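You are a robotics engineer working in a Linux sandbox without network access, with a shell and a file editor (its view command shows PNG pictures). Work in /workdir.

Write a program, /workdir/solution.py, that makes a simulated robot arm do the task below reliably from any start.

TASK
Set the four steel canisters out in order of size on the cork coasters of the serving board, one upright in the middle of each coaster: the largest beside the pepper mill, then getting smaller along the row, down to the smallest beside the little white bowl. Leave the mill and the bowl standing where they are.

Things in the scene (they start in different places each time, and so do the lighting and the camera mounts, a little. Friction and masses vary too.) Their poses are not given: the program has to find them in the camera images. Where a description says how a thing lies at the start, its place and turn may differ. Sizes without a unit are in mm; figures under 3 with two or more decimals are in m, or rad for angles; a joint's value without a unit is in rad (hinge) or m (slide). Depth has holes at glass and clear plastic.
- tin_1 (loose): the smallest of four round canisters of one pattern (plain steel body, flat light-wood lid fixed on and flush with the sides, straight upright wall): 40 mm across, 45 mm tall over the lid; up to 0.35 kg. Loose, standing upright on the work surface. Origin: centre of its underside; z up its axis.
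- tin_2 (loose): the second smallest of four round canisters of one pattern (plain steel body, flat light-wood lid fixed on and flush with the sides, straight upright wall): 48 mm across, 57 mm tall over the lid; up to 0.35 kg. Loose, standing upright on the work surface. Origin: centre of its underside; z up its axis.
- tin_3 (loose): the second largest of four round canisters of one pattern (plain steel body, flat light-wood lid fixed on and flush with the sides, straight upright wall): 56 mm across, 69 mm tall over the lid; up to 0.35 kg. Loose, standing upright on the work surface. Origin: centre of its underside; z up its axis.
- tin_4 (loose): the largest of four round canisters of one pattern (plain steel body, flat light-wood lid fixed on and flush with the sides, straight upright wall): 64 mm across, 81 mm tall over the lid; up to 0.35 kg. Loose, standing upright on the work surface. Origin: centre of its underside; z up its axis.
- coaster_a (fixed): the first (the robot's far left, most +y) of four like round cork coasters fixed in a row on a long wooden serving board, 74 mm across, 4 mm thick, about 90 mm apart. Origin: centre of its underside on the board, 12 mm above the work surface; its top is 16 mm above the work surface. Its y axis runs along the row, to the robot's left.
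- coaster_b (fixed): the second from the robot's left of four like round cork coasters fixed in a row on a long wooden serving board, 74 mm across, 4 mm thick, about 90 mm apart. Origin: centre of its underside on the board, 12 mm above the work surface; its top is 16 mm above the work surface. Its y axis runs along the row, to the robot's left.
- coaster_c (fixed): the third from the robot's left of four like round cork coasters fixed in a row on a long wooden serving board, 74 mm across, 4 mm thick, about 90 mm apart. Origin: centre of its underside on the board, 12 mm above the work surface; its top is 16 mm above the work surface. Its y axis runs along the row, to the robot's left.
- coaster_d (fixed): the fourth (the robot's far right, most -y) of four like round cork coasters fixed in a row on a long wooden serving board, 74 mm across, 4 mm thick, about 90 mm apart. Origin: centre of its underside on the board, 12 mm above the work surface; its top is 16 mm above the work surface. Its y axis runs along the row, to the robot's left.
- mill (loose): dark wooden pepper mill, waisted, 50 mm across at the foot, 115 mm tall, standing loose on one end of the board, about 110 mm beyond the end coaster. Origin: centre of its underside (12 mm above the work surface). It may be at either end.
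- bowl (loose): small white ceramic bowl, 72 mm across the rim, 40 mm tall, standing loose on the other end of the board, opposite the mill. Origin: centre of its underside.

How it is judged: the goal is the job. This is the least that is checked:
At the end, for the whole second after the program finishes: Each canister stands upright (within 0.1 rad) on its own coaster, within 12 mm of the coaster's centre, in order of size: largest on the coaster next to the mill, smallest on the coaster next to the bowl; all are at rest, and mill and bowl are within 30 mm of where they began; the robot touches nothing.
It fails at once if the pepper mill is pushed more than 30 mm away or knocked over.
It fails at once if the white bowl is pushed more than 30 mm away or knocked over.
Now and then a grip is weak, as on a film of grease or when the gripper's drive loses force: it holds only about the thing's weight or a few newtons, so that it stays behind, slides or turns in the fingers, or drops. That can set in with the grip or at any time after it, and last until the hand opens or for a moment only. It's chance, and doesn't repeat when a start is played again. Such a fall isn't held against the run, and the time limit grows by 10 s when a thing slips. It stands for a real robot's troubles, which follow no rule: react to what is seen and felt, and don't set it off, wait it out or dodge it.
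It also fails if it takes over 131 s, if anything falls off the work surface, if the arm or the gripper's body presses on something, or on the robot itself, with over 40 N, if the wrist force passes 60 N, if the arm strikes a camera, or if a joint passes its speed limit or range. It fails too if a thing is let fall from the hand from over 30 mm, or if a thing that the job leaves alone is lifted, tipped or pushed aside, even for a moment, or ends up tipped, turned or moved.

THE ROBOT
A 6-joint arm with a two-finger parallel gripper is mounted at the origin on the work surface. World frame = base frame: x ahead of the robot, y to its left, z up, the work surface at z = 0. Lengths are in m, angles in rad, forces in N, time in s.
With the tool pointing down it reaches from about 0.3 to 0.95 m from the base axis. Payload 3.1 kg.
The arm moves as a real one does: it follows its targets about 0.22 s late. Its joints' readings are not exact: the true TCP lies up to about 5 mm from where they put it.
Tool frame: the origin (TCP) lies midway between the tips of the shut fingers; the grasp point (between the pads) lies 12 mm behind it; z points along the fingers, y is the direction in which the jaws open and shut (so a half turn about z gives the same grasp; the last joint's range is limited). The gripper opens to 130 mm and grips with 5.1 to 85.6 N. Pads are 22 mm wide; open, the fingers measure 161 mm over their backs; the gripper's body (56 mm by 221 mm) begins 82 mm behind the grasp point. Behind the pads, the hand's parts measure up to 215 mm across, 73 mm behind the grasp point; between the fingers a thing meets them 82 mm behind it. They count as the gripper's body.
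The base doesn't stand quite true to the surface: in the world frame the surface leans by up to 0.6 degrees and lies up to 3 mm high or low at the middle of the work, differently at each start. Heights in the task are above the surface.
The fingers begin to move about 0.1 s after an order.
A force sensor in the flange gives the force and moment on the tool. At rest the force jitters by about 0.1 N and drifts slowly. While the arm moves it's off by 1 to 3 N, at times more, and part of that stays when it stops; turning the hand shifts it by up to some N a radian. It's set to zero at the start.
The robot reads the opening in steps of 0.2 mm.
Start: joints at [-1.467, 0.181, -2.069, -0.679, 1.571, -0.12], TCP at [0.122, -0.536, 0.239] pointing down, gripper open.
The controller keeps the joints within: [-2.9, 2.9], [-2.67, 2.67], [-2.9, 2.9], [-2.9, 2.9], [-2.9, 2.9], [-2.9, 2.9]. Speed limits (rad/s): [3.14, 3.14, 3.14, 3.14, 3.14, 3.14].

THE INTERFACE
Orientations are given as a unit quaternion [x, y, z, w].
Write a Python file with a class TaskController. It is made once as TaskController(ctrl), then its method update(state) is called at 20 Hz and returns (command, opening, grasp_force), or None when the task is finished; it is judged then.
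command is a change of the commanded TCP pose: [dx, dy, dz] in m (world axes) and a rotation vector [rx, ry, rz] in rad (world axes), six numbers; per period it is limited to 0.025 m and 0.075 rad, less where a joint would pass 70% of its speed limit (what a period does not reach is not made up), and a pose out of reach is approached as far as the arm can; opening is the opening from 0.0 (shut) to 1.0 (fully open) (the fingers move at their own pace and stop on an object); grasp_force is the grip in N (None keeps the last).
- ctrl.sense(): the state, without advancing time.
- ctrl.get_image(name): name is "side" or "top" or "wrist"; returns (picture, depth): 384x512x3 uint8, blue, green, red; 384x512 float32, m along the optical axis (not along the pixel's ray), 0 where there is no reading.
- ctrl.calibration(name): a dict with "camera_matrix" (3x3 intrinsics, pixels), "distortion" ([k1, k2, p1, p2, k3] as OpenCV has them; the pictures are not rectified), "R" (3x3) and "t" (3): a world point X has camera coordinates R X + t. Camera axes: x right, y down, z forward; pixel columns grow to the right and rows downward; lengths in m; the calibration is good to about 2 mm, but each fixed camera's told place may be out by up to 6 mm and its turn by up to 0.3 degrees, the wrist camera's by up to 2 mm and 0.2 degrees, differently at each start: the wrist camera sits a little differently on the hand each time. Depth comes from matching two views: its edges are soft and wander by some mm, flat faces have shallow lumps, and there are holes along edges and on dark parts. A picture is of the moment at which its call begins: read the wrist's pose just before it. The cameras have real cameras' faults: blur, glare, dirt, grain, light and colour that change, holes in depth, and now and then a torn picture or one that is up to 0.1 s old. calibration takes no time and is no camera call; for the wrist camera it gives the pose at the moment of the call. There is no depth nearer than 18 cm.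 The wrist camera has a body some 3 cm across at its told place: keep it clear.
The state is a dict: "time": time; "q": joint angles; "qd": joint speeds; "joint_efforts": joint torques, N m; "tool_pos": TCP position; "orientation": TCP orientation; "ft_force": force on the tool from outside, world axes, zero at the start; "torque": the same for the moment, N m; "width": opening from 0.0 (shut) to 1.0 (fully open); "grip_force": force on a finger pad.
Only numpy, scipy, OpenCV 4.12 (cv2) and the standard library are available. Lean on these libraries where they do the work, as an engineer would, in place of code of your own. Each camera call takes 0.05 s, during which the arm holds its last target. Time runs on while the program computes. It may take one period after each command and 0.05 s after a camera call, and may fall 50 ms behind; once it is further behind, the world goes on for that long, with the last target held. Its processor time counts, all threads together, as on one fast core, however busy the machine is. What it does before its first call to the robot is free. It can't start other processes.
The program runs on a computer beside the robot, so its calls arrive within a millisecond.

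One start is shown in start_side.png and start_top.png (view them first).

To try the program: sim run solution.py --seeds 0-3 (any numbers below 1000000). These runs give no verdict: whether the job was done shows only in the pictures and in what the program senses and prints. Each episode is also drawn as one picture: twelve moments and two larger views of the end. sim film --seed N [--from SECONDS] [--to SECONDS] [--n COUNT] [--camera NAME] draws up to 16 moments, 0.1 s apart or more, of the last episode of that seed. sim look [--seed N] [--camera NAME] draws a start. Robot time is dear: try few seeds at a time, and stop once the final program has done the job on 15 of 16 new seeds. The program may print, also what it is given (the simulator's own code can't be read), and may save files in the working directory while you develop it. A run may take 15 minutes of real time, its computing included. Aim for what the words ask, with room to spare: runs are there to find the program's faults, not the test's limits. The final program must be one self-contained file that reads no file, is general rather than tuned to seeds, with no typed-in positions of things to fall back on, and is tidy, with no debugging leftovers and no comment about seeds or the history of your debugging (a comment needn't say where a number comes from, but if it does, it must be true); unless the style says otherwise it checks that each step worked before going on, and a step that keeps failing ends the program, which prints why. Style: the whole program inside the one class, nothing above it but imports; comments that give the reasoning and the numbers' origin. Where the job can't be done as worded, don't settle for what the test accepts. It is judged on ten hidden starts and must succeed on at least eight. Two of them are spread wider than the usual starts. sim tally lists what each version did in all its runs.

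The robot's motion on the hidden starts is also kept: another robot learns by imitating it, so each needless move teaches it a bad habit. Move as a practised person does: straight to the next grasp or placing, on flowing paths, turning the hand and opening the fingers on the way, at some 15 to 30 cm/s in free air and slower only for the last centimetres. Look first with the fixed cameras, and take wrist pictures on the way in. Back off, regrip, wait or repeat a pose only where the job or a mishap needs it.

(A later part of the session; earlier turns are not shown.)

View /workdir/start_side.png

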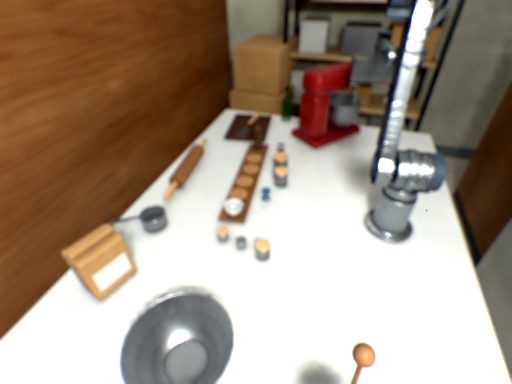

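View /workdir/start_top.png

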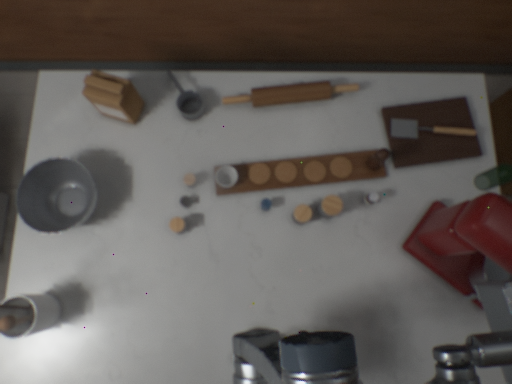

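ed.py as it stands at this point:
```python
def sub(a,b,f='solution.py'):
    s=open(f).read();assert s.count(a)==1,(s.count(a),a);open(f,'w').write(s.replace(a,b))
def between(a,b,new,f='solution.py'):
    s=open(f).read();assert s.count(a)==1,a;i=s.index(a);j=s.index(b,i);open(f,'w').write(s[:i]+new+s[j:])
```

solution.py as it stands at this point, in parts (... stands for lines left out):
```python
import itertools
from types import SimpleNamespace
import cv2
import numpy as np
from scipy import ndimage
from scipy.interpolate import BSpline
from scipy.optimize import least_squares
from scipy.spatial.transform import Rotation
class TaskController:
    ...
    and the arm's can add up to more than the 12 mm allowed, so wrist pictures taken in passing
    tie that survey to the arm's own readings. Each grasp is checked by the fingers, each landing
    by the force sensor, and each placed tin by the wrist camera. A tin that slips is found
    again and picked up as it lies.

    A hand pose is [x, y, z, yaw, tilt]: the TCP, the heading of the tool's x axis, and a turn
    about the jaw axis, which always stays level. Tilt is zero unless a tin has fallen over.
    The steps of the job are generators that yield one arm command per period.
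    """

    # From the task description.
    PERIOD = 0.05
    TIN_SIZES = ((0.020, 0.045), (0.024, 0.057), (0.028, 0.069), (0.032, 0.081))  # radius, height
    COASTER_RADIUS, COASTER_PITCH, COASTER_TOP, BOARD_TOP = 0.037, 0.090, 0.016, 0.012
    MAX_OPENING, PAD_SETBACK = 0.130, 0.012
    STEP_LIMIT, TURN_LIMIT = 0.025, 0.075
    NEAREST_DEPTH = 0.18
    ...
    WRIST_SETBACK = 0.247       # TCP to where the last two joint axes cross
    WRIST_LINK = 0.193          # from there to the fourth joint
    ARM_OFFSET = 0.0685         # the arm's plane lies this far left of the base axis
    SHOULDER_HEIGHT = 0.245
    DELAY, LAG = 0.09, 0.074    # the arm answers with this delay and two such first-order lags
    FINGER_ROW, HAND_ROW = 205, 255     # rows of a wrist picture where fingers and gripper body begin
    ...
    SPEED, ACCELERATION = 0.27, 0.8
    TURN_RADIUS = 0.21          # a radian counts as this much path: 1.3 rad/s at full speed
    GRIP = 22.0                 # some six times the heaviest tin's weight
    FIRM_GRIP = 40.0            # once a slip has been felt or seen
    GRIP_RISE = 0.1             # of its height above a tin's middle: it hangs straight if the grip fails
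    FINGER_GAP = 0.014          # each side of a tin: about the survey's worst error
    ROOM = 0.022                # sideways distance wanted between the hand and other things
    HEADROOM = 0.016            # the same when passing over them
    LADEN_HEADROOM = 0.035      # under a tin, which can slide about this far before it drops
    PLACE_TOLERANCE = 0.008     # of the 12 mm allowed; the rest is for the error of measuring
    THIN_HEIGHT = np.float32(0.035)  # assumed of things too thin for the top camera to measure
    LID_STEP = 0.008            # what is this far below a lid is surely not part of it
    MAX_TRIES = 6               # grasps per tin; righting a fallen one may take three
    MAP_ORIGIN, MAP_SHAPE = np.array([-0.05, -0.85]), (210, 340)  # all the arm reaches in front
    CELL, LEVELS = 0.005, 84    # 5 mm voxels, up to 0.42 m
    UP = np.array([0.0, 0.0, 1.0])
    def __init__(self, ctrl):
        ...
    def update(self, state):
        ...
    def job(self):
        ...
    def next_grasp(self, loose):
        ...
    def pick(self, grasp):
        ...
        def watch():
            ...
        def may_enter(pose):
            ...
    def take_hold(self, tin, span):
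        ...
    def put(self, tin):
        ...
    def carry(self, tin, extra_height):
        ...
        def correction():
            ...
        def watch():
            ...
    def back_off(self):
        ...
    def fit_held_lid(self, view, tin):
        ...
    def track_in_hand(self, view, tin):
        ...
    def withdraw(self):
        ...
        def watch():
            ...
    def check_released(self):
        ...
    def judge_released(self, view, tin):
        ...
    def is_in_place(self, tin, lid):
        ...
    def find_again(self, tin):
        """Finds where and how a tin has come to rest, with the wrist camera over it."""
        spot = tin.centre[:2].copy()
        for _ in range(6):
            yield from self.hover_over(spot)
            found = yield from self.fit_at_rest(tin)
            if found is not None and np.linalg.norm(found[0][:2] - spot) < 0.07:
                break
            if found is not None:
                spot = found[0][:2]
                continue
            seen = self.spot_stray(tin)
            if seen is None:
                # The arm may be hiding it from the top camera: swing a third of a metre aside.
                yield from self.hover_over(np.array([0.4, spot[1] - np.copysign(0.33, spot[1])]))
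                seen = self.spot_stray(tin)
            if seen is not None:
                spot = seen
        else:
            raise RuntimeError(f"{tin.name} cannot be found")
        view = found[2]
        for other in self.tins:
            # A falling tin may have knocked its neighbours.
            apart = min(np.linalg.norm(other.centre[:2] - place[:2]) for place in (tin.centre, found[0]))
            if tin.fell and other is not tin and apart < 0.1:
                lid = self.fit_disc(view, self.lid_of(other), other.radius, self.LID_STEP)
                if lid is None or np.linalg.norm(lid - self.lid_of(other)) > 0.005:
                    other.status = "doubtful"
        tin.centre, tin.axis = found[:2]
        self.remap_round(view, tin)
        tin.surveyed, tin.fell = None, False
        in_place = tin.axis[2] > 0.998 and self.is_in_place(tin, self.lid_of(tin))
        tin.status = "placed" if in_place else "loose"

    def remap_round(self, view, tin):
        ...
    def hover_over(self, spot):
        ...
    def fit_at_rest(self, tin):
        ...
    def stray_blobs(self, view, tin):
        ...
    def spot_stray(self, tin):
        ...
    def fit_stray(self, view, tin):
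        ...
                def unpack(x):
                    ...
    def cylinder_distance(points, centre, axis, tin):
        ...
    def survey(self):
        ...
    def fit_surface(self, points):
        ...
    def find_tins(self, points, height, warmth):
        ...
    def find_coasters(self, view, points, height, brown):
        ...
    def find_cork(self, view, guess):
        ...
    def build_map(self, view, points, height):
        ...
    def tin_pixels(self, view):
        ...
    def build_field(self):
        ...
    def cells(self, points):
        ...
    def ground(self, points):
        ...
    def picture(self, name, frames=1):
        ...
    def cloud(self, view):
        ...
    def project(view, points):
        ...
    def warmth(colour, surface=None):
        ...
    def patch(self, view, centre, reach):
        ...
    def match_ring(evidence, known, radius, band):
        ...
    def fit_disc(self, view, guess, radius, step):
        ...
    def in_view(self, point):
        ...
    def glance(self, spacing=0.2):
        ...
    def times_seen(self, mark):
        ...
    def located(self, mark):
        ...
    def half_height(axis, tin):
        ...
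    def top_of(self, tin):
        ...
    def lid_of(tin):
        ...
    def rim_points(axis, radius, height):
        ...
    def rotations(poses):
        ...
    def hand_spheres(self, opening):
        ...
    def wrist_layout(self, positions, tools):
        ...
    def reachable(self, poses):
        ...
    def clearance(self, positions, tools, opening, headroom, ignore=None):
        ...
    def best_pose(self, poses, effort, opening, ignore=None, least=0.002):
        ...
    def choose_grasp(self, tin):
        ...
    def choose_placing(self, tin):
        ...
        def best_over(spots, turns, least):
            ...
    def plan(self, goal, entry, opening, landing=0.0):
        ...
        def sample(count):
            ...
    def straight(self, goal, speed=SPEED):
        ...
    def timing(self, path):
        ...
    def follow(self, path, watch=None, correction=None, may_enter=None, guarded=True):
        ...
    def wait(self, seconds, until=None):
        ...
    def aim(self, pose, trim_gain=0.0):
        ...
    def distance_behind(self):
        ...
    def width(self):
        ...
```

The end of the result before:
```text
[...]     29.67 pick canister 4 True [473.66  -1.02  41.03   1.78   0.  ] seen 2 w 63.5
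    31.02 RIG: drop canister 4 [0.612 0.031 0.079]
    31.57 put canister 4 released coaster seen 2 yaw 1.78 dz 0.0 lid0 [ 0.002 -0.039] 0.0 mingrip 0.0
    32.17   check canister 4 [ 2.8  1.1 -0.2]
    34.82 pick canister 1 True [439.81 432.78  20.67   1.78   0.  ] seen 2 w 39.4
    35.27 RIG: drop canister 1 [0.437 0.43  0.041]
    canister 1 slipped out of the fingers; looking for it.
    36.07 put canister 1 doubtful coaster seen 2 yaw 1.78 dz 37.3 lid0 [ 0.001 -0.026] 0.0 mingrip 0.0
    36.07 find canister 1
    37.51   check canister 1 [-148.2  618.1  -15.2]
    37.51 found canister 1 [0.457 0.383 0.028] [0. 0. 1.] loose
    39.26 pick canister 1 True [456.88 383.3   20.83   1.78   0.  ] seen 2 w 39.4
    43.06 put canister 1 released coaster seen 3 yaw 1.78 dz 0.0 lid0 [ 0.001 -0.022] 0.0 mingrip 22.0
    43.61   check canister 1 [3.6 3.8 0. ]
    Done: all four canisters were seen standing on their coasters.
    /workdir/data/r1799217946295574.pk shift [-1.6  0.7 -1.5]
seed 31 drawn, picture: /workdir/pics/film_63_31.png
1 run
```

```bash
cd /workdir; python3 - <<'E'
from ed import *
sub('''        view = found[2]
''','''        view = found[2]
        self.glance(0.0)    # the coasters too, from the same place and so with the same arm error
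''')
E
python3 -m pyflakes solution.py 2>&1 | head; awk 'length>112' solution.py; sed -n 24,60p solution.py; sed -n 520,850p solution.py
```

```text
                    near=np.linalg.norm((view.tool[0] - centre)[:2]) < 0.08, trust=1 / (1 + (speed / 0.15) ** 2)))
    """

    # From the task description.
    PERIOD = 0.05
    TIN_SIZES = ((0.020, 0.045), (0.024, 0.057), (0.028, 0.069), (0.032, 0.081))  # radius, height
    COASTER_RADIUS, COASTER_PITCH, COASTER_TOP, BOARD_TOP = 0.037, 0.090, 0.016, 0.012
    MAX_OPENING, PAD_SETBACK = 0.130, 0.012
    STEP_LIMIT, TURN_LIMIT = 0.025, 0.075
    NEAREST_DEPTH = 0.18

    # Measured on the robot, from depth pictures of it and from logged moves.
    WRIST_SETBACK = 0.247       # TCP to where the last two joint axes cross
    WRIST_LINK = 0.193          # from there to the fourth joint
    ARM_OFFSET = 0.0685         # the arm's plane lies this far left of the base axis
    SHOULDER_HEIGHT = 0.245
    DELAY, LAG = 0.09, 0.074    # the arm answers with this delay and two such first-order lags
    FINGER_ROW, HAND_ROW = 205, 255     # rows of a wrist picture where fingers and gripper body begin

    # Chosen.
    SPEED, ACCELERATION = 0.27, 0.8
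    TURN_RADIUS = 0.21          # a radian counts as this much path: 1.3 rad/s at full speed
    GRIP = 22.0                 # some six times the heaviest tin's weight
    FIRM_GRIP = 40.0            # once a slip has been felt or seen
    GRIP_RISE = 0.1             # of its height above a tin's middle: it hangs straight if the grip fails
    FINGER_GAP = 0.014          # each side of a tin: about the survey's worst error
    ROOM = 0.022                # sideways distance wanted between the hand and other things
    HEADROOM = 0.016            # the same when passing over them
    LADEN_HEADROOM = 0.035      # under a tin, which can slide about this far before it drops
    PLACE_TOLERANCE = 0.008     # of the 12 mm allowed; the rest is for the error of measuring
    THIN_HEIGHT = np.float32(0.035)  # assumed of things too thin for the top camera to measure
    LID_STEP = 0.008            # what is this far below a lid is surely not part of it
    MAX_TRIES = 6               # grasps per tin; righting a fallen one may take three
    MAP_ORIGIN, MAP_SHAPE = np.array([-0.05, -0.85]), (210, 340)  # all the arm reaches in front
    CELL, LEVELS = 0.005, 84    # 5 mm voxels, up to 0.42 m
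    UP = np.array([0.0, 0.0, 1.0])

    def __init__(self, ctrl):

    # ------------------------------------------------------------------ survey

    def survey(self):
        """Finds the surface, the tins, the coasters and all obstacles with the top camera."""
        # Glare can wash out the board's brown, so a second and third look ask for less of it.
        for least_warmth in (0.06, 0.03, -1.0):
            # Depth scatters by 4 mm a pixel and its holes move, so several frames are merged.
            view = self.picture("top", 5)
            points, valid = self.cloud(view), view.depth > 0
            self.fit_surface(points[valid])
            height = np.where(valid, points[..., 2] - self.ground(points), 0).astype(np.float32)
            warmth = self.warmth(view.colour, valid & (abs(height) < 0.005))
            self.tins = self.find_tins(points, height, warmth)
            self.coasters = self.find_coasters(view, points, height, warmth > least_warmth)
            if self.tins and self.coasters:
                for tin, coaster in zip(self.tins, self.coasters):
                    tin.coaster = coaster
                self.build_map(view, points, height)
                return
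        missing = "the four canisters" if not self.tins else "the board with its mill and bowl"
        raise RuntimeError(f"the top camera does not show {missing}")

    def fit_surface(self, points):
        """The work surface as a plane; it leans a little, and so does the camera's calibration."""
        points = points[::9]
        points = points[(points[:, 0] > 0.2) & (np.hypot(points[:, 0], points[:, 1]) < 0.85)]
        terms = np.c_[points[:, :2], np.ones(len(points))]
        self.plane = np.zeros(3)
        for band in (0.025, 0.008, 0.005):
            flat = abs(points[:, 2] - terms @ self.plane) < band
            self.plane = np.linalg.lstsq(terms[flat], points[flat, 2], rcond=None)[0]

    def find_tins(self, points, height, warmth):
        """The tins, smallest first: for each, the level disc most like its lid."""
        tins, smooth = [], cv2.medianBlur(height, 3)
        for number, (radius, tall) in enumerate(self.TIN_SIZES, 1):
            # The band is half the 12 mm between sizes; the opening removes rims of taller things.
            labels, _ = ndimage.label(ndimage.binary_opening(abs(smooth - tall) < 0.006))
            lid, least = None, 0.012
            for k, box in enumerate(ndimage.find_objects(labels), 1):
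                inside = labels[box] == k
                if not 30 < inside.sum() < 700:
                    continue
                face = points[box][inside & (height[box] > 0)]
                # A disc's points spread by half its radius in every direction.
                radii = 2 * np.sqrt(np.linalg.eigvalsh(np.cov(face[:, :2].T)))
                # Lids have a warmth of about 0.14, less in glare; steel and glass have none.
                misfit = (abs(np.median(smooth[box][inside]) - tall) + abs(radii - radius).mean()
                          + 0.08 * max(0.08 - np.median(warmth[box][inside]), 0))
                if misfit < least:
                    lid, least = face.mean(axis=0), misfit
            if lid is None:
                return None
            lid[2] = self.ground(lid) + tall
            tins.append(SimpleNamespace(
                name=f"canister {number}", radius=radius, height=tall, surveyed=lid, axis=self.UP,
                centre=lid - self.UP * tall / 2, status="loose", tries=0, fell=False))
        return tins

    def find_coasters(self, view, points, height, brown):
        """The coasters from the bowl's end of the board to the mill's."""
        smooth = cv2.medianBlur(height, 5)
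        low_wood = (smooth > 0.006) & (smooth < 0.024) & brown
        labels, _ = ndimage.label(ndimage.binary_opening(low_wood, iterations=2))
        for k in np.flatnonzero(np.bincount(labels.ravel())[1:] > 1200) + 1:
            wood = points[labels == k][:, :2]
            corners = cv2.boxPoints(cv2.minAreaRect(wood.astype(np.float32))).astype(float)
            short, long = sorted(np.diff(corners[:3], axis=0), key=np.linalg.norm)
            # Four coasters, the mill and the bowl make it half a metre long and a coaster wide.
            if not (0.40 < np.linalg.norm(long) < 0.65 and 0.07 < np.linalg.norm(short) < 0.14):
                continue
            row, middle = long / np.linalg.norm(long), corners.mean(axis=0)
            side = np.array([-row[1], row[0]])
            along, across = (points[..., :2] - middle) @ row, (points[..., :2] - middle) @ side
            ends = []
            for sign in (-1, 1):
                on_end = (abs(along * sign - 0.245) < 0.075) & (abs(across) < 0.045) & (smooth > 0.03)
                if on_end.sum() > 20:
                    top = np.percentile(smooth[on_end], 90)
                    ends.append((top, np.mean(along[on_end & (smooth > top - 0.02)])))
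            if len(ends) < 2:
                continue
            # The mill's top is 127 mm up and the bowl's 52; the row lies midway between them.
            (bowl_top, bowl), (mill_top, mill) = sorted(ends)
            if not bowl_top < 0.075 < mill_top:
                continue
            coasters = []
            for place in (np.arange(4) - 1.5) * self.COASTER_PITCH * np.sign(mill - bowl):
                guess = middle + row * ((mill + bowl) / 2 + place)
                guess = np.r_[guess, self.ground(guess) + self.COASTER_TOP]
                coasters.append(SimpleNamespace(surveyed=self.find_cork(view, guess)))
            self.row_yaw = np.arctan2(row[1], row[0])
            return coasters
        return None

    def find_cork(self, view, guess):
        """A coaster's centre in the top picture, from its height and its colour together.

        Either alone is faint from there. Cork is yellower than the board, in shadow too.
        """
        colour, rise, known = self.patch(view, guess, 0.062)
        known &= abs(rise + 0.002) < 0.007
        yellow = np.log((colour[..., 1] + 1) / (colour[..., 2] + 1))
        evidence = 0
        for cue in (rise, yellow):
            middle, spread = np.median(cue[known]), np.std(cue[known]) + 1e-9
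            evidence = evidence + np.clip((cue - middle) / spread, -1.5, 1.5) * known
        offset, _, _ = self.match_ring(evidence, known, self.COASTER_RADIUS, 0.008)
        return guess + np.r_[offset, 0]

    def build_map(self, view, points, height):
        """A map of the heights of everything but the tins and the robot."""
        kernel = np.ones((3, 3), np.uint8)
        # Thin walls read far too low from the top camera: a 31 mm metal cup shows half as tall.
        # So whatever is low and narrow, and more than a speck of noise, is mapped as taller.
        raised = height > 0.007
        labels, _ = ndimage.label(raised, kernel)
        wide = ndimage.binary_dilation(ndimage.binary_opening(raised, iterations=3), kernel, iterations=4)
        thin = raised & ~wide & (np.bincount(labels.ravel())[labels] >= 6)
        height = np.maximum(cv2.medianBlur(height, 3), thin * self.THIN_HEIGHT)
        # At a large step in depth, pixels float in the air between the two surfaces.
        solid = (view.depth > 0) & (cv2.morphologyEx(height, cv2.MORPH_GRADIENT, kernel) < 0.09)
        # The arm stands over a strip from the base to the hand, as wide as the gripper's body.
        bearing = np.array([np.cos(self.state["q"][0]), np.sin(self.state["q"][0])])
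        outward = (points[..., :2] - self.pose[:2]) @ bearing
        sideways = (points[..., :2] - self.pose[:2]) @ [-bearing[1], bearing[0]]
        robot = (((outward < 0.055) & (sideways < 0.13) & (sideways > -0.2))
                 | ((outward < 0.10) & (abs(sideways) < 0.06))) & (height > 0.15)
        keep = solid & ~robot & ~self.tin_pixels(view) & (height > 0.008)
        self.heights = np.zeros(self.MAP_SHAPE, np.float32)
        np.maximum.at(self.heights, self.cells(points[keep]), height[keep])
        self.surveyed_heights = self.heights
        self.build_field()

    def tin_pixels(self, view):
        """Where a picture shows the tins, with 8 mm round them for the soft edges of depth."""
        mask = np.zeros(view.depth.shape, np.uint8)
        for tin in self.tins:
            rims = tin.centre + self.rim_points(tin.axis, tin.radius + 0.008, tin.height + 0.008)
            pixels, depth = self.project(view, rims)
            if depth.min() > 0.05:
                cv2.fillConvexPoly(mask, cv2.convexHull(pixels.astype(np.int32)), 1)
        return mask > 0

    def build_field(self):
        """For each height, the sideways distance from every cell to whatever reaches that high."""
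        self.field = np.array([
            cv2.distanceTransform((self.heights <= level * self.CELL).astype(np.uint8), cv2.DIST_L2, 5)
            for level in range(self.LEVELS)]) * np.float32(self.CELL)
        # Tall things lost their edges with the floating pixels, and are passed at full speed.
        self.field[round(0.17 / self.CELL):] -= 0.012

    def cells(self, points):
        index = ((points[..., :2] - self.MAP_ORIGIN) / self.CELL).astype(int)
        return (np.clip(index[..., 0], 0, self.MAP_SHAPE[0] - 1),
                np.clip(index[..., 1], 0, self.MAP_SHAPE[1] - 1))

    def ground(self, points):
        return points[..., :2] @ self.plane[:2] + self.plane[2] + self.shift[2]

    # ------------------------------------------------------------------ pictures

    def picture(self, name, frames=1):
        """One picture, or the median of several (which drops torn ones), with its calibration."""
        calibration, before = self.ctrl.calibration(name), self.ctrl.sense()
        colours, depths = zip(*[self.ctrl.get_image(name) for _ in range(frames)])
        self.state = self.ctrl.sense()
        colour, depth = colours[0], depths[0]
        if frames > 1:
            colour = np.sort(np.array(colours, np.float32), axis=0)[1:-1].mean(axis=0)
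            depths = np.sort(depths, axis=0)
            holes = np.minimum((depths == 0).sum(axis=0), frames - 1)[None]
            depth = (np.take_along_axis(depths, (holes + frames - 1) // 2, 0)[0]
                     + np.take_along_axis(depths, (holes + frames) // 2, 0)[0]) / 2
        rotation, translation = calibration["R"], calibration["t"]
        return SimpleNamespace(
            name=name, colour=colour, depth=depth, rotation=rotation, eye=-rotation.T @ translation,
            matrix=calibration["camera_matrix"], distortion=calibration["distortion"],
            tool=(before["tool_pos"], Rotation.from_quat(before["orientation"]).as_matrix()))

    def cloud(self, view):
        """The world point of every pixel."""
        if view.name not in self.rays:
            rows, columns = np.indices(view.depth.shape, np.float32)
            pixels = np.dstack([columns, rows]).reshape(-1, 1, 2)
            flat = cv2.undistortPoints(pixels, view.matrix, view.distortion)
            self.rays[view.name] = np.dstack([flat.reshape(*rows.shape, 2), np.ones_like(rows)])
        return (self.rays[view.name] * view.depth[..., None]) @ view.rotation + view.eye

    @staticmethod
    def project(view, points):
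        """Pixels and depths of world points. The lenses' tangential terms are too small to matter."""
        local = (points - view.eye) @ view.rotation.T
        flat = local[..., :2] / local[..., 2:]
        r2 = np.minimum(np.sum(flat ** 2, axis=-1, keepdims=True), 2.0)
        k1, k2, _, _, k3 = view.distortion
        flat = flat * (1 + r2 * (k1 + r2 * (k2 + r2 * k3)))
        return flat * np.diag(view.matrix)[:2] + view.matrix[:2, 2], local[..., 2]

    @staticmethod
    def warmth(colour, surface=None):
        """How much redder than blue each pixel is; the work surface, if marked, is taken as white."""
        colour = colour.astype(np.float32) + 1
        if surface is not None:
            colour /= np.median(colour[surface][::7], axis=0)
        blue, green, red = cv2.split(colour)
        return (red - blue) / (blue + green + red)

    def patch(self, view, centre, reach):
        """A level square round a point at 1 mm a pixel: colour, height above it, and where known."""
        steps = np.arange(-round(reach * 1000), round(reach * 1000) + 1) / 1000
        x, y = np.meshgrid(steps, steps, indexing="ij")
        pixels, distance = self.project(view, centre + np.dstack([x, y, 0 * x]))
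        pixels = pixels.astype(np.float32)
        depth = cv2.remap(view.depth, pixels, None, cv2.INTER_NEAREST)
        colour = cv2.remap(view.colour, pixels, None, cv2.INTER_LINEAR).astype(np.float32)
        return colour, (view.eye[2] - centre[2]) * (1 - depth / distance), depth > 0

    @staticmethod
    def match_ring(evidence, known, radius, band):
        """Where in a patch the evidence is high just inside a circle and low just outside it.

        Returns the offset, the mean agreement there, and the share of the circle that was seen.
        """
        size = round((radius + band) * 1000)
        edge = radius - np.hypot(*np.mgrid[-size:size + 1, -size:size + 1]) / 1000
        ring = (np.clip(edge / 0.002, -1, 1) * (abs(edge) < band)).astype(np.float32)
        score = cv2.matchTemplate(evidence.astype(np.float32), ring, cv2.TM_CCORR)
        i, j = np.unravel_index(np.argmax(score), score.shape)
        seen = np.sum(abs(ring) * known[i:i + 2 * size + 1, j:j + 2 * size + 1]) + 1e-6
        offset = (np.array([i, j]) - (len(score) - 1) / 2) / 1000
        return offset, score[i, j] / seen, seen / abs(ring).sum()

    def fit_disc(self, view, guess, radius, step):
        """The centre of a level disc near `guess` that stands `step` above what is round it.

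        A fifth of its rim is enough, so a coaster can be measured under a tin.
        """
        # The search spans 21 mm each way: the stated errors of cameras and arm added up.
        colour, rise, known = self.patch(view, guess, radius + 0.004 + 0.021)
        half = len(rise) // 2
        spread = np.hypot(*np.mgrid[-half:half + 1, -half:half + 1]) / 1000
        face = known & (spread < radius) & (abs(rise) < 0.009 + step)
        if face.sum() < 120:
            return None
        top = np.percentile(rise[face], 60)
        holes, known = ~known, known & (rise < top + 0.004)
        evidence = np.clip((rise - top) / (step / 2) + 1, -1, 1) * known
        offset, agreement, seen = self.match_ring(evidence, known, radius, 0.004)
        # Bright light riddles the depth with holes. Where wood stands out from a pale surround,
        # colour speaks for them.
        warmth = self.warmth(colour)
        inner = np.median(warmth[face & (abs(rise - top) < 0.003)])
        outer = np.percentile(warmth[spread > radius + 0.012], 85)
        if seen < 0.6 and inner > outer + 0.05:
            holes &= colour.any(axis=2)
            evidence[holes] = np.clip((2 * warmth[holes] - inner - outer) / (inner - outer), -1, 1)
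            filled = self.match_ring(evidence, known | holes, radius, 0.004)
            if filled[1] > 0.65:
                offset, agreement, seen = filled
        if agreement < 0.65 or seen < 0.19:
            return None
        # Slide along the line of sight from the guessed height to the measured one.
        return view.eye + (guess + np.r_[offset, 0] - view.eye) * (1 - top / (view.eye[2] - guess[2]))

    def in_view(self, point):
        """Whether the wrist camera has a point in its picture, clear of the gripper, with depth."""
        calibration = self.ctrl.calibration("wrist")
        x, y, depth = calibration["camera_matrix"] @ (calibration["R"] @ point + calibration["t"])
        return (depth > self.NEAREST_DEPTH + 0.015 and 45 < x / depth < 467
                and 35 < y / depth < self.HAND_ROW - 25)

    def glance(self, spacing=0.2):
        """Takes a wrist picture in passing and measures every surveyed thing that is in it."""
        # Each picture holds the arm's target for a period, so they are spaced out.
        if self.state["time"] < self.last_picture + spacing - self.PERIOD / 2:
            return None
        self.last_picture = self.state["time"]
        standing = [tin for tin in self.tins if tin.surveyed is not None]
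        marks = [(tin, tin.radius, self.LID_STEP) for tin in standing]
        marks += [(coaster, self.COASTER_RADIUS, self.COASTER_TOP - self.BOARD_TOP)
                  for coaster in self.coasters]
        marks = [mark for mark in marks if self.in_view(self.located(mark[0]))]
        released = [tin for tin in self.tins if tin.status == "released" and self.in_view(self.lid_of(tin))]
        view = self.picture("wrist")
        # Now and then a picture is 0.1 s old, which matters the more the faster the hand goes.
        speed = np.linalg.norm(self.lagged[0, :3] - self.lagged[1, :3]) / self.LAG
        for mark, radius, step in marks:
            centre = self.fit_disc(view, self.located(mark), radius, step)
            if centre is not None:
                self.sightings.append(SimpleNamespace(
                    mark=mark, offset=centre - mark.surveyed, hand=view.tool[0],
                    near=np.linalg.norm((view.tool[0] - centre)[:2]) < 0.08, trust=1 / (1 + (speed / 0.15) ** 2)))
        if self.sightings:
            self.shift = np.median([seen.offset for seen in self.sightings], axis=0)
        for tin in standing:
            tin.centre = self.located(tin) - self.UP * tin.height / 2
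        for tin in released:
            self.judge_released(view, tin)
        return view

    def times_seen(self, mark):
        """How often a mark was measured with the hand near enough to share the arm's error there."""
        return sum(seen.mark is mark and seen.near for seen in self.sightings)

    def located(self, mark):
        """A surveyed lid or coaster in the arm's frame.

        Its own sightings count most, for the survey's error differs a little from thing to thing.
        So do those made with the hand near it, for the arm's error changes from place to place.
        Sightings far from the weighted median are left out.
        """
        if not self.sightings:
            return mark.surveyed.copy()
        offsets = np.array([seen.offset for seen in self.sightings])
        hands = np.array([seen.hand for seen in self.sightings])
        weights = np.array([seen.trust * (1 if seen.mark is mark else 0.1) for seen in self.sightings])
        weights /= 1 + np.sum((hands - mark.surveyed)[:, :2] ** 2, axis=1) / 0.06 ** 2
        apart = np.linalg.norm(offsets[:, None] - offsets, axis=2)
        weights *= apart[np.argmin(apart @ weights)] < 0.004
        return mark.surveyed + weights @ offsets / weights.sum()

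    # ------------------------------------------------------------------ shapes and clearance

    @staticmethod
    def half_height(axis, tin):
        return abs(axis[2]) * tin.height / 2 + np.hypot(axis[0], axis[1]) * tin.radius

    def top_of(self, tin):
        return tin.centre[2] + self.half_height(tin.axis, tin)
```

```bash
cd /workdir; python3 - <<'E'
from ed import *
sub('''            self.coasters = self.find_coasters(view, points, height, warmth > least_warmth)
            if self.tins and self.coasters:''','''            self.coasters = self.tins and self.find_coasters(view, points, height, warmth > least_warmth)
            if self.coasters:''')
sub('''        low_wood = (smooth''','''        # A tin that stands just beyond the board must not be taken for the mill or the bowl.
        standing = (smooth > 0.03) & ~self.tin_pixels(view)
        low_wood = (smooth''')
sub("(abs(across) < 0.045) & (smooth > 0.03)","(abs(across) < 0.045) & standing")
sub("< 0.08, trust=1 /","< 0.08,\n                    trust=1 /")
sub('''    The steps of the job are generators''','''    A tin is "loose", "held", "released" (not yet checked), "placed" or "doubtful" (to be found).
    The steps of the job are generators''')
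E
OMP_NUM_THREADS=1 python3 off.py | cut -c1-40 && sim run solution.py --seeds 5000-5003 && sim run solution.py --seeds 5004-5007
```

```text
0.17 0.01 [89.  89.2 91.1] [ 405.  -258.
0.16 0.01 [87.1 93.1 86. ] [ 393. -217. 
0.16 0.02 [86.7 94.5 83.3] [ 534.  -345.
0.16 0.01 [89.9 90.5 93.3] [ 473.  -234.
0.16 0.01 [84.9 88.9 92. ] [ 347.  -240.
0.15 0.02 [89.9 89.3 89. ] [ 556.  -384.
0.14 0.01 [87.9 93.7 91.9] [ 455.  -314.
0.14 0.01 [92.8 87.9 85.9] [ 357.  -365.
0.14 0.01 [94.4 90.  85.9] [ 407.  -235.
0.14 0.11 [89.1 93.7 93.2] [413.  249.  
0.15 0.01 [89.8 89.9 87.3] [ 438.  -324.
0.15 0.01 [91.8 92.2 84.3] [ 421.  -252.
seed 5000: ran (22.6 s, 0.25 s of it while the program computed)
  peaks (forces smoothed over 0.04 s; joint_speed as a share of its limit): {'wrist_N': 7.88, 'joint_speed': 0.22}
  printed:
    Done: all four canisters were seen standing on their coasters.
seed 5001: ran (24.43 s, 0.28 s of it while the program computed)
  peaks (forces smoothed over 0.04 s; joint_speed as a share of its limit): {'wrist_N': 11.36, 'joint_speed': 0.27}
  printed:
    Done: all four canisters were seen standing on their coasters.
seed 5002: ran (23.73 s, 0.23 s of it while the program computed)
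  peaks (forces smoothed over 0.04 s; joint_speed as a share of its limit): {'wrist_N': 11.28, 'joint_speed': 0.34}
  printed:
    Done: all four canisters were seen standing on their coasters.
seed 5003: ran (24.74 s, 0.29 s of it while the program computed)
  peaks (forces smoothed over 0.04 s; joint_speed as a share of its limit): {'wrist_N': 14.52, 'joint_speed': 0.33}
  printed:
    Done: all four canisters were seen standing on their coasters.
seed 5000 drawn, picture: /workdir/pics/film_67_5000.png
seed 5001 drawn, picture: /workdir/pics/film_67_5001.png
seed 5002 drawn, picture: /workdir/pics/film_67_5002.png
seed 5003 drawn, picture: /workdir/pics/film_67_5003.png
4 run
seed 5004: ran (24.52 s, 0.37 s of it while the program computed)
  peaks (forces smoothed over 0.04 s; joint_speed as a share of its limit): {'wrist_N': 11.23, 'joint_speed': 0.35}
  printed:
    Done: all four canisters were seen standing on their coasters.
seed 5005: ran (22.62 s, 0.23 s of it while the program computed)
  peaks (forces smoothed over 0.04 s; joint_speed as a share of its limit): {'wrist_N': 9.08, 'joint_speed': 0.41}
  printed:
    Done: all four canisters were seen standing on their coasters.
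seed 5006: ran (24.92 s, 0.33 s of it while the program computed)
  peaks (forces smoothed over 0.04 s; joint_speed as a share of its limit): {'wrist_N': 11.01, 'joint_speed': 0.36}
  printed:
    Done: all four canisters were seen standing on their coasters.
seed 5007: ran (23.03 s, 0.23 s of it while the program computed)
  peaks (forces smoothed over 0.04 s; joint_speed as a share of its limit): {'wrist_N': 8.72, 'joint_speed': 0.42}
  printed:
    Done: all four canisters were seen standing on their coasters.
seed 5004 drawn, picture: /workdir/pics/film_71_5004.png
seed 5005 drawn, picture: /workdir/pics/film_71_5005.png
seed 5006 drawn, picture: /workdir/pics/film_71_5006.png
seed 5007 drawn, picture: /workdir/pics/film_71_5007.png
4 run
```

```bash
cd /workdir; sim run solution.py --seeds 5008-5011 | grep -v drawn; sim run solution.py --seeds 5012-5015 | grep -v drawn; python3 - <<'E'
import cv2,glob,numpy as np
I=[]
for s in range(5000,5016):
    im=cv2.imread(glob.glob(f'pics/film_*_{s}.png')[0]);a=cv2.resize(im[745:985,700:1100],None,fx=1.2,fy=1.2);cv2.putText(a,str(s),(4,16),0,.6,(0,255,255),2);I.append(a)
cv2.imwrite('m.png',np.vstack([np.hstack(I[4*k:4*k+4]) for k in range(4)]))
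I=[cv2.resize(cv2.imread(glob.glob(f'pics/film_*_{s}.png')[0])[675:980,:600],None,fx=.8,fy=.8) for s in range(5000,5016)]
cv2.imwrite('m2.png',np.vstack([np.hstack(I[4*k:4*k+4]) for k in range(4)]))
E
```

View /workdir/m.png

View /workdir/m2.png

```text
seed 5008: ran (23.36 s, 0.21 s of it while the program computed)
  peaks (forces smoothed over 0.04 s; joint_speed as a share of its limit): {'wrist_N': 16.08, 'joint_speed': 0.38}
  printed:
    Done: all four canisters were seen standing on their coasters.
seed 5009: ran (22.96 s, 0.21 s of it while the program computed)
  peaks (forces smoothed over 0.04 s; joint_speed as a share of its limit): {'wrist_N': 8.04, 'joint_speed': 0.32}
  printed:
    Done: all four canisters were seen standing on their coasters.
seed 5010: ran (24.41 s, 0.21 s of it while the program computed)
  peaks (forces smoothed over 0.04 s; joint_speed as a share of its limit): {'wrist_N': 14.07, 'joint_speed': 0.24}
  printed:
    canister 4 has slid 18 mm in the fingers.
    Done: all four canisters were seen standing on their coasters.
seed 5011: ran (22.81 s, 0.21 s of it while the program computed)
  peaks (forces smoothed over 0.04 s; joint_speed as a share of its limit): {'wrist_N': 11.21, 'joint_speed': 0.23}
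  printed:
    Done: all four canisters were seen standing on their coasters.
4 run
seed 5012: ran (22.87 s, 0.22 s of it while the program computed)
  peaks (forces smoothed over 0.04 s; joint_speed as a share of its limit): {'wrist_N': 10.85, 'joint_speed': 0.22}
  printed:
    Done: all four canisters were seen standing on their coasters.
seed 5013: ran (23.42 s, 0.22 s of it while the program computed)
  peaks (forces smoothed over 0.04 s; joint_speed as a share of its limit): {'wrist_N': 7.9, 'joint_speed': 0.27}
  printed:
    Done: all four canisters were seen standing on their coasters.
seed 5014: ran (24.42 s, 0.22 s of it while the program computed)
  peaks (forces smoothed over 0.04 s; joint_speed as a share of its limit): {'wrist_N': 8.23, 'joint_speed': 0.33}
  printed:
    Done: all four canisters were seen standing on their coasters.
seed 5015: ran (24.33 s, 0.28 s of it while the program computed)
  peaks (forces smoothed over 0.04 s; joint_speed as a share of its limit): {'wrist_N': 11.7, 'joint_speed': 0.26}
  printed:
    Done: all four canisters were seen standing on their coasters.
4 run
```

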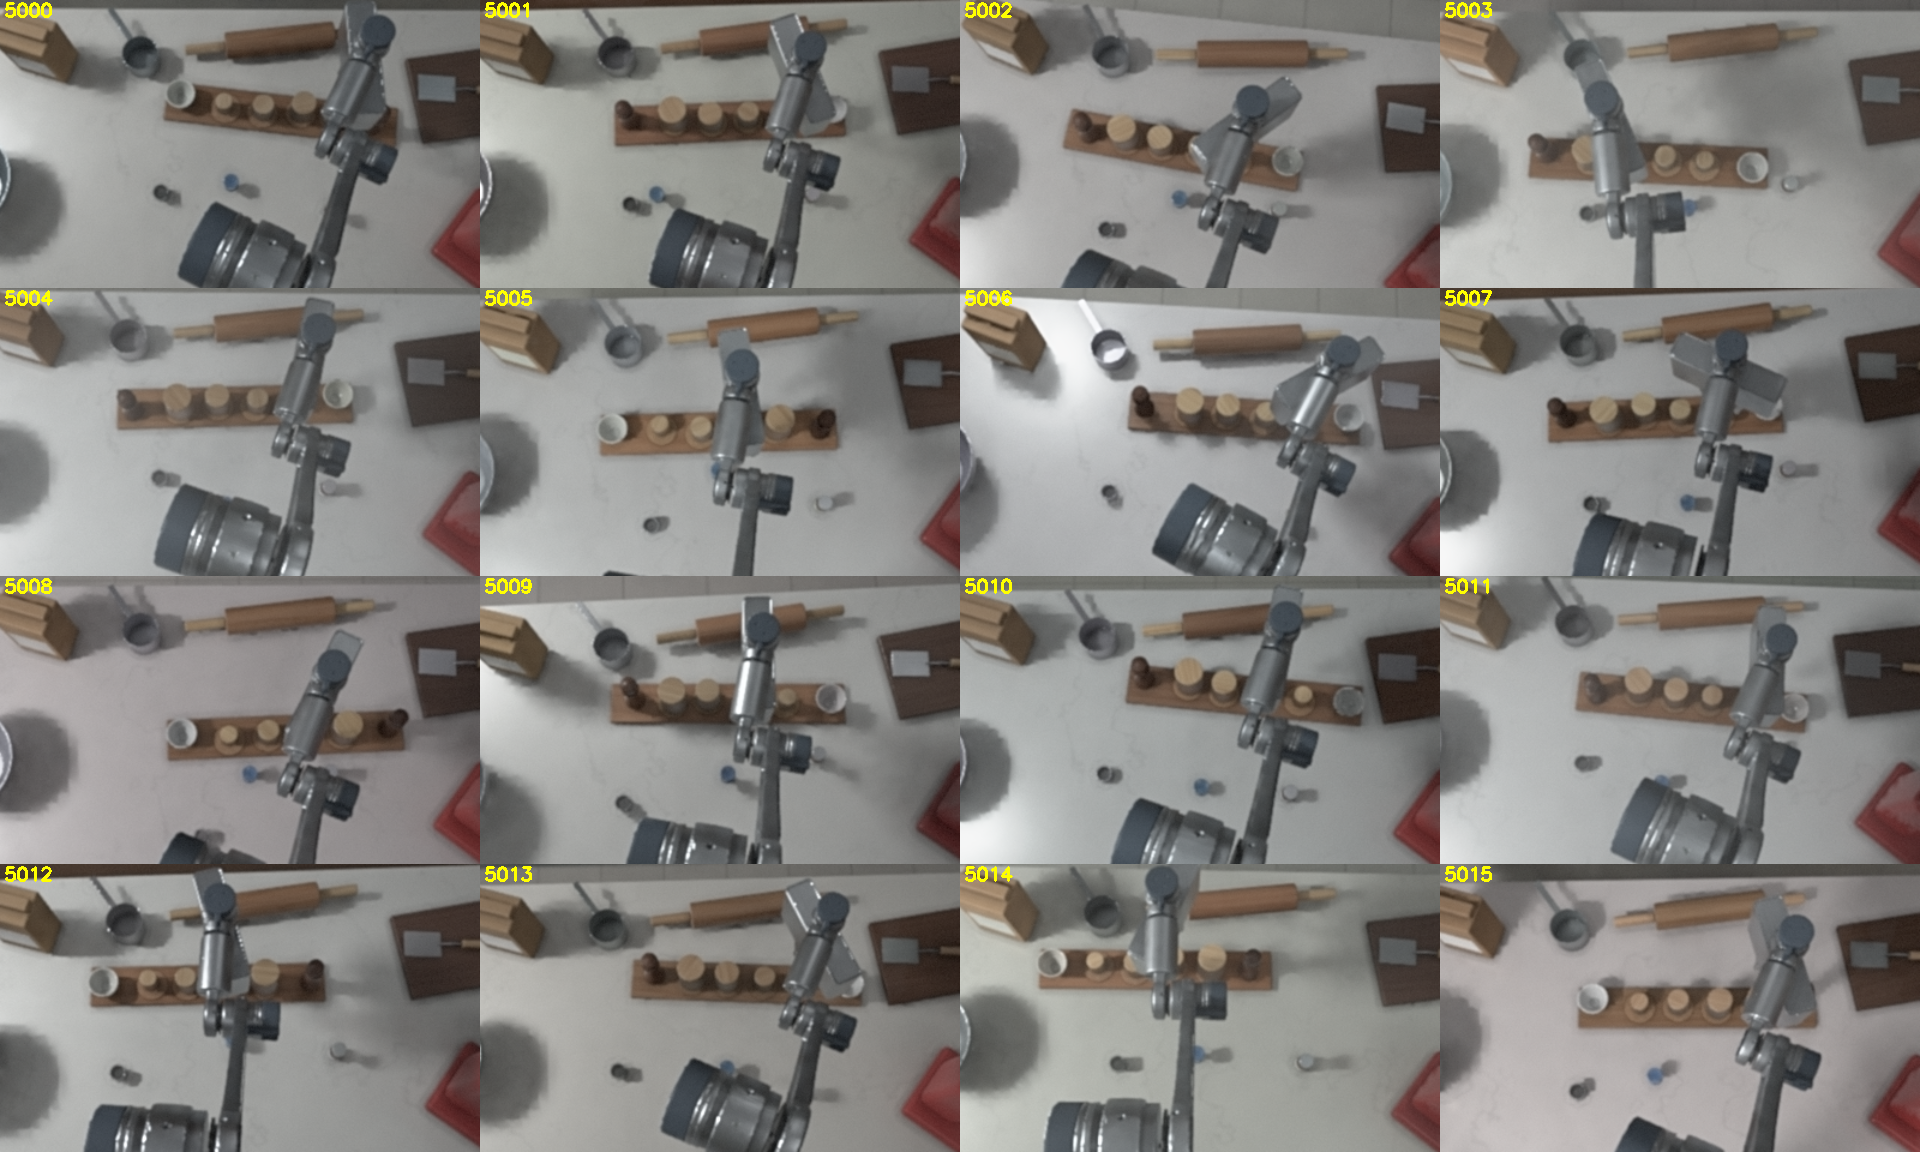

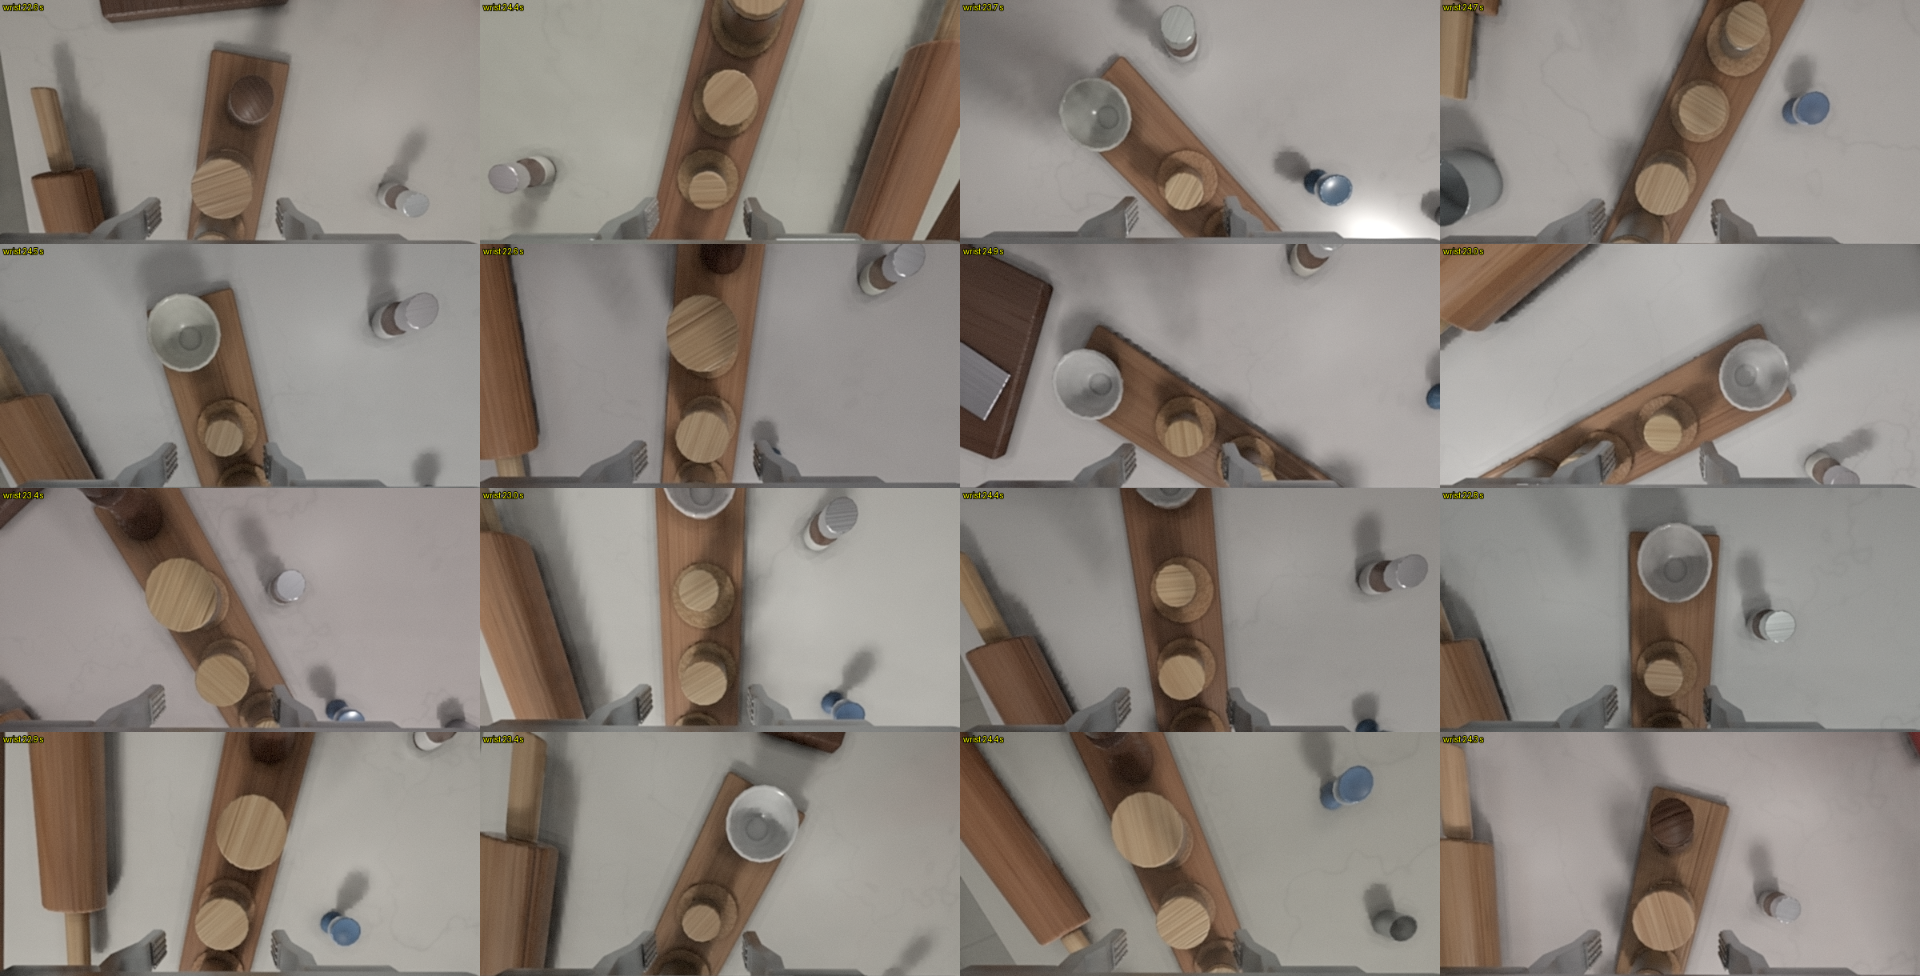

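```bash
cd /workdir; python3 - <<'E'
import cv2,glob,numpy as np,subprocess
I=[]
for s in range(5000,5016):
    f=subprocess.run(['sim','look','--seed',str(s),'--camera','top'],capture_output=True,text=True).stdout.split()[-1]
    a=cv2.resize(cv2.imread(f,0),(600,450)).astype(np.float32);b=cv2.imread(glob.glob(f'pics/film_*_{s}.png')[0],0)[675:1125,600:1200].astype(np.float32)
    n=lambda x:np.clip(x/cv2.GaussianBlur(x,(0,0),25)*150,0,255).astype(np.uint8)
    I.append(cv2.resize(np.dstack([n(b),n(b),n(a)])[110:300,130:470],None,fx=1.45,fy=1.45))
cv2.imwrite('m.png',np.vstack([np.hstack(I[4*k:4*k+4]) for k in range(4)]))
E
sim tally | tail -8
```

View /workdir/m.png

```text
version 8, dev.py: 2 runs, on seeds 11-12; peak wrist force 8 N, highest fall 0 mm, largest shift of a thing to be left alone 0 mm
version 9, dev.py: 2 runs, on seeds 11-12; peak wrist force 33 N, highest fall 41 mm, largest shift of a thing to be left alone 8 mm
version 10, dev.py: 4 runs, on seeds 20-23; peak wrist force 19 N, highest fall 0 mm, largest shift of a thing to be left alone 0 mm
version 11, dev.py: 24 runs, on seeds 100-123; peak wrist force 0 N, highest fall 0 mm, largest shift of a thing to be left alone 0 mm
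version 12, dev.py: 3 runs, on seeds 108,112,121; peak wrist force 11 N, highest fall 0 mm, largest shift of a thing to be left alone 0 mm
version 13, dev.py: 1 runs, on seeds 30; peak wrist force 11 N, highest fall 0 mm, largest shift of a thing to be left alone 0 mm
version 14, dev2.py: 1 runs, on seeds 31; peak wrist force 14 N, highest fall 52 mm, largest shift of a thing to be left alone 0 mm
version 15, solution.py as it stands: 16 runs, on seeds 5000-5015; peak wrist force 16 N, highest fall 0 mm, largest shift of a thing to be left alone 0 mm
```

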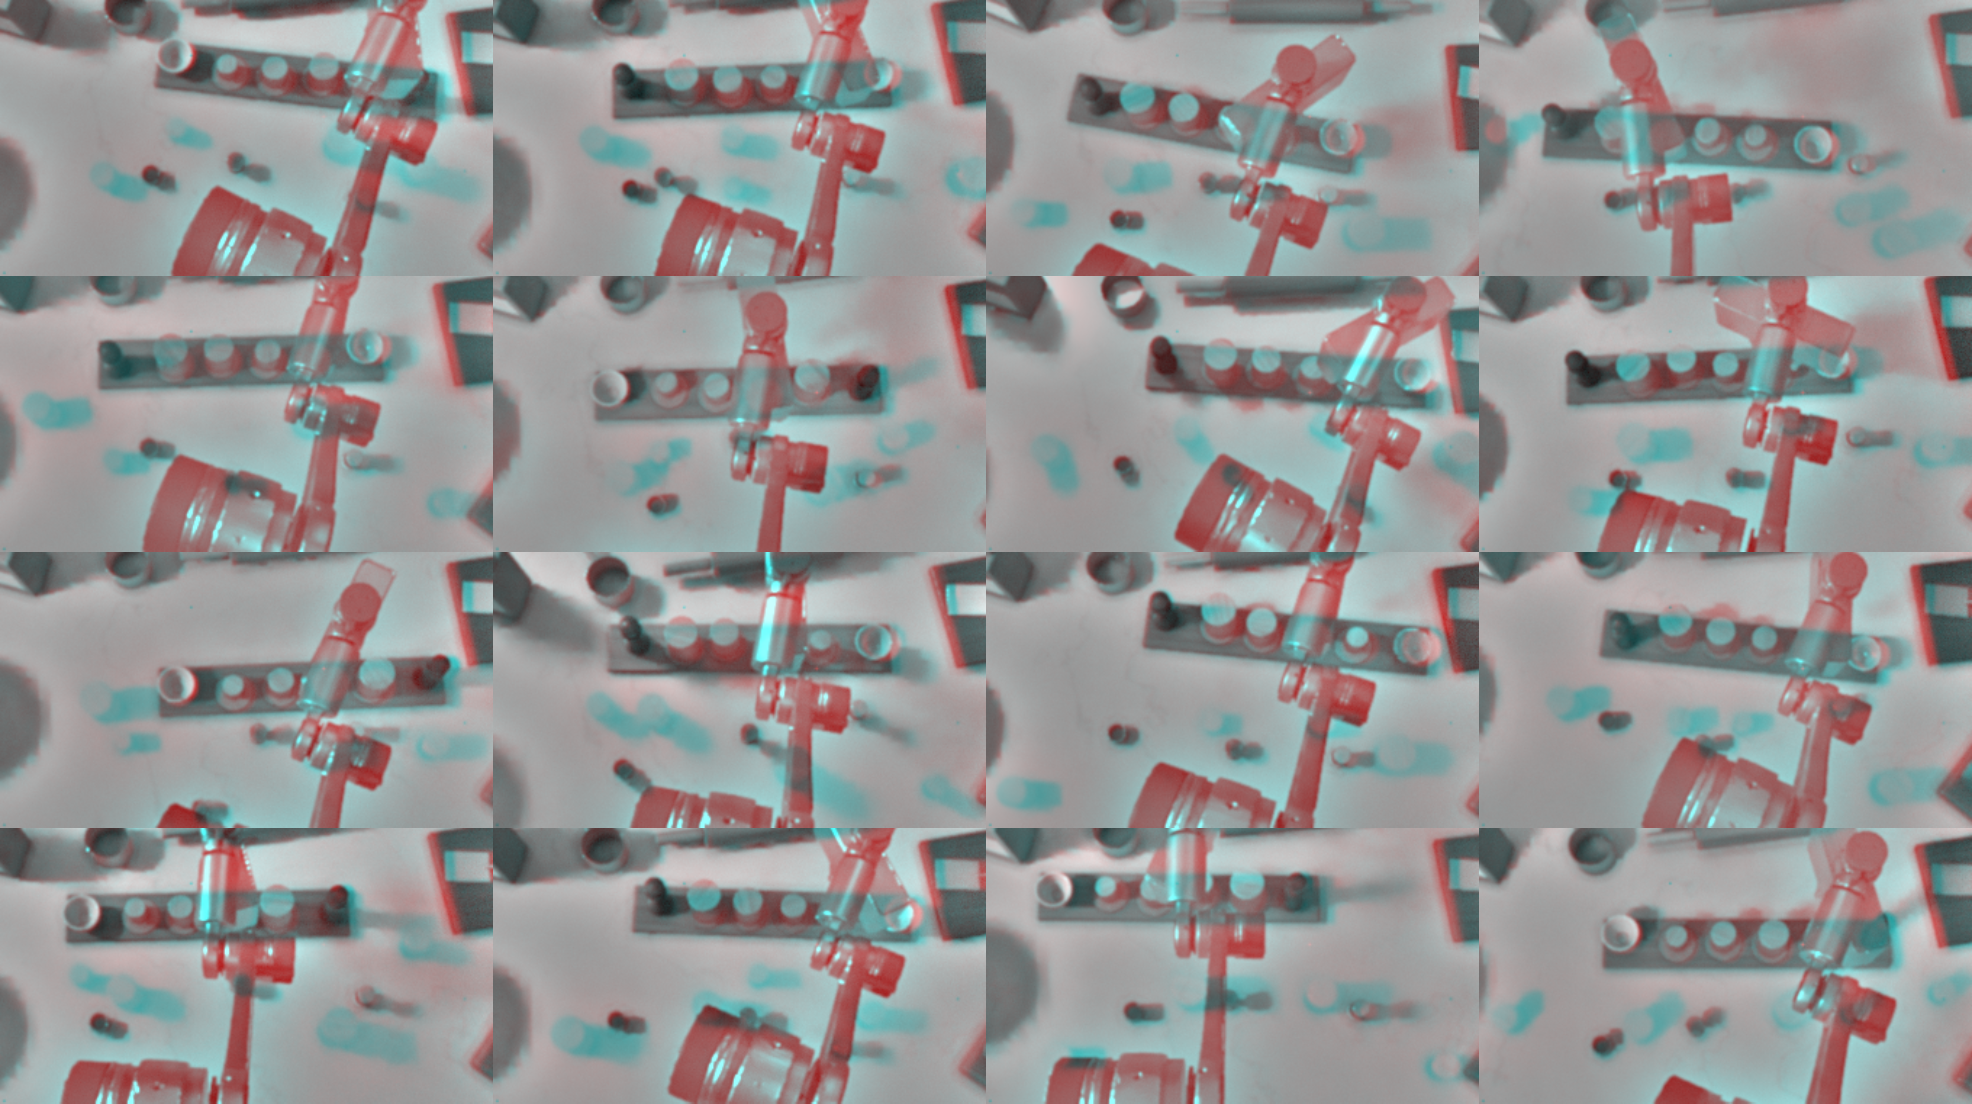

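```bash
cd /workdir; sim tally; mkdir -p dev && mv cap.py exp1.py t[0-9]*.py an.py off.py lib.py dry.py ed.py dev.py dev2.py devtail.py flip.py drop.py surv.py m.png m2.png data dev/; rm -rf __pycache__; ls; grep -n -i "seed\|open(\|pickle" solution.py
```

```text
versions 1-3: 15 runs
version 4, dev.py: 4 runs, on seeds 2-5; peak wrist force 12 N, highest fall 0 mm, largest shift of a thing to be left alone 0 mm
version 5, dev.py: 2 runs, on seeds 6-7; peak wrist force 13 N, highest fall 0 mm, largest shift of a thing to be left alone 0 mm
version 6, dev.py: 2 runs, on seeds 6-7; peak wrist force 12 N, highest fall 6 mm, largest shift of a thing to be left alone 0 mm
version 7, dev.py: 3 runs, on seeds 8-10; peak wrist force 37 N, highest fall 30 mm, largest shift of a thing to be left alone 19 mm
version 8, dev.py: 2 runs, on seeds 11-12; peak wrist force 8 N, highest fall 0 mm, largest shift of a thing to be left alone 0 mm
version 9, dev.py: 2 runs, on seeds 11-12; peak wrist force 33 N, highest fall 41 mm, largest shift of a thing to be left alone 8 mm
version 10, dev.py: 4 runs, on seeds 20-23; peak wrist force 19 N, highest fall 0 mm, largest shift of a thing to be left alone 0 mm
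version 11, dev.py: 24 runs, on seeds 100-123; peak wrist force 0 N, highest fall 0 mm, largest shift of a thing to be left alone 0 mm
version 12, dev.py: 3 runs, on seeds 108,112,121; peak wrist force 11 N, highest fall 0 mm, largest shift of a thing to be left alone 0 mm
version 13, dev.py: 1 runs, on seeds 30; peak wrist force 11 N, highest fall 0 mm, largest shift of a thing to be left alone 0 mm
version 14, dev2.py: 1 runs, on seeds 31; peak wrist force 14 N, highest fall 52 mm, largest shift of a thing to be left alone 0 mm
version 15, solution.py as it stands: 16 runs, on seeds 5000-5015; peak wrist force 16 N, highest fall 0 mm, largest shift of a thing to be left alone 0 mm
dev
pics
solution.py
start_side.png
start_top.png
```

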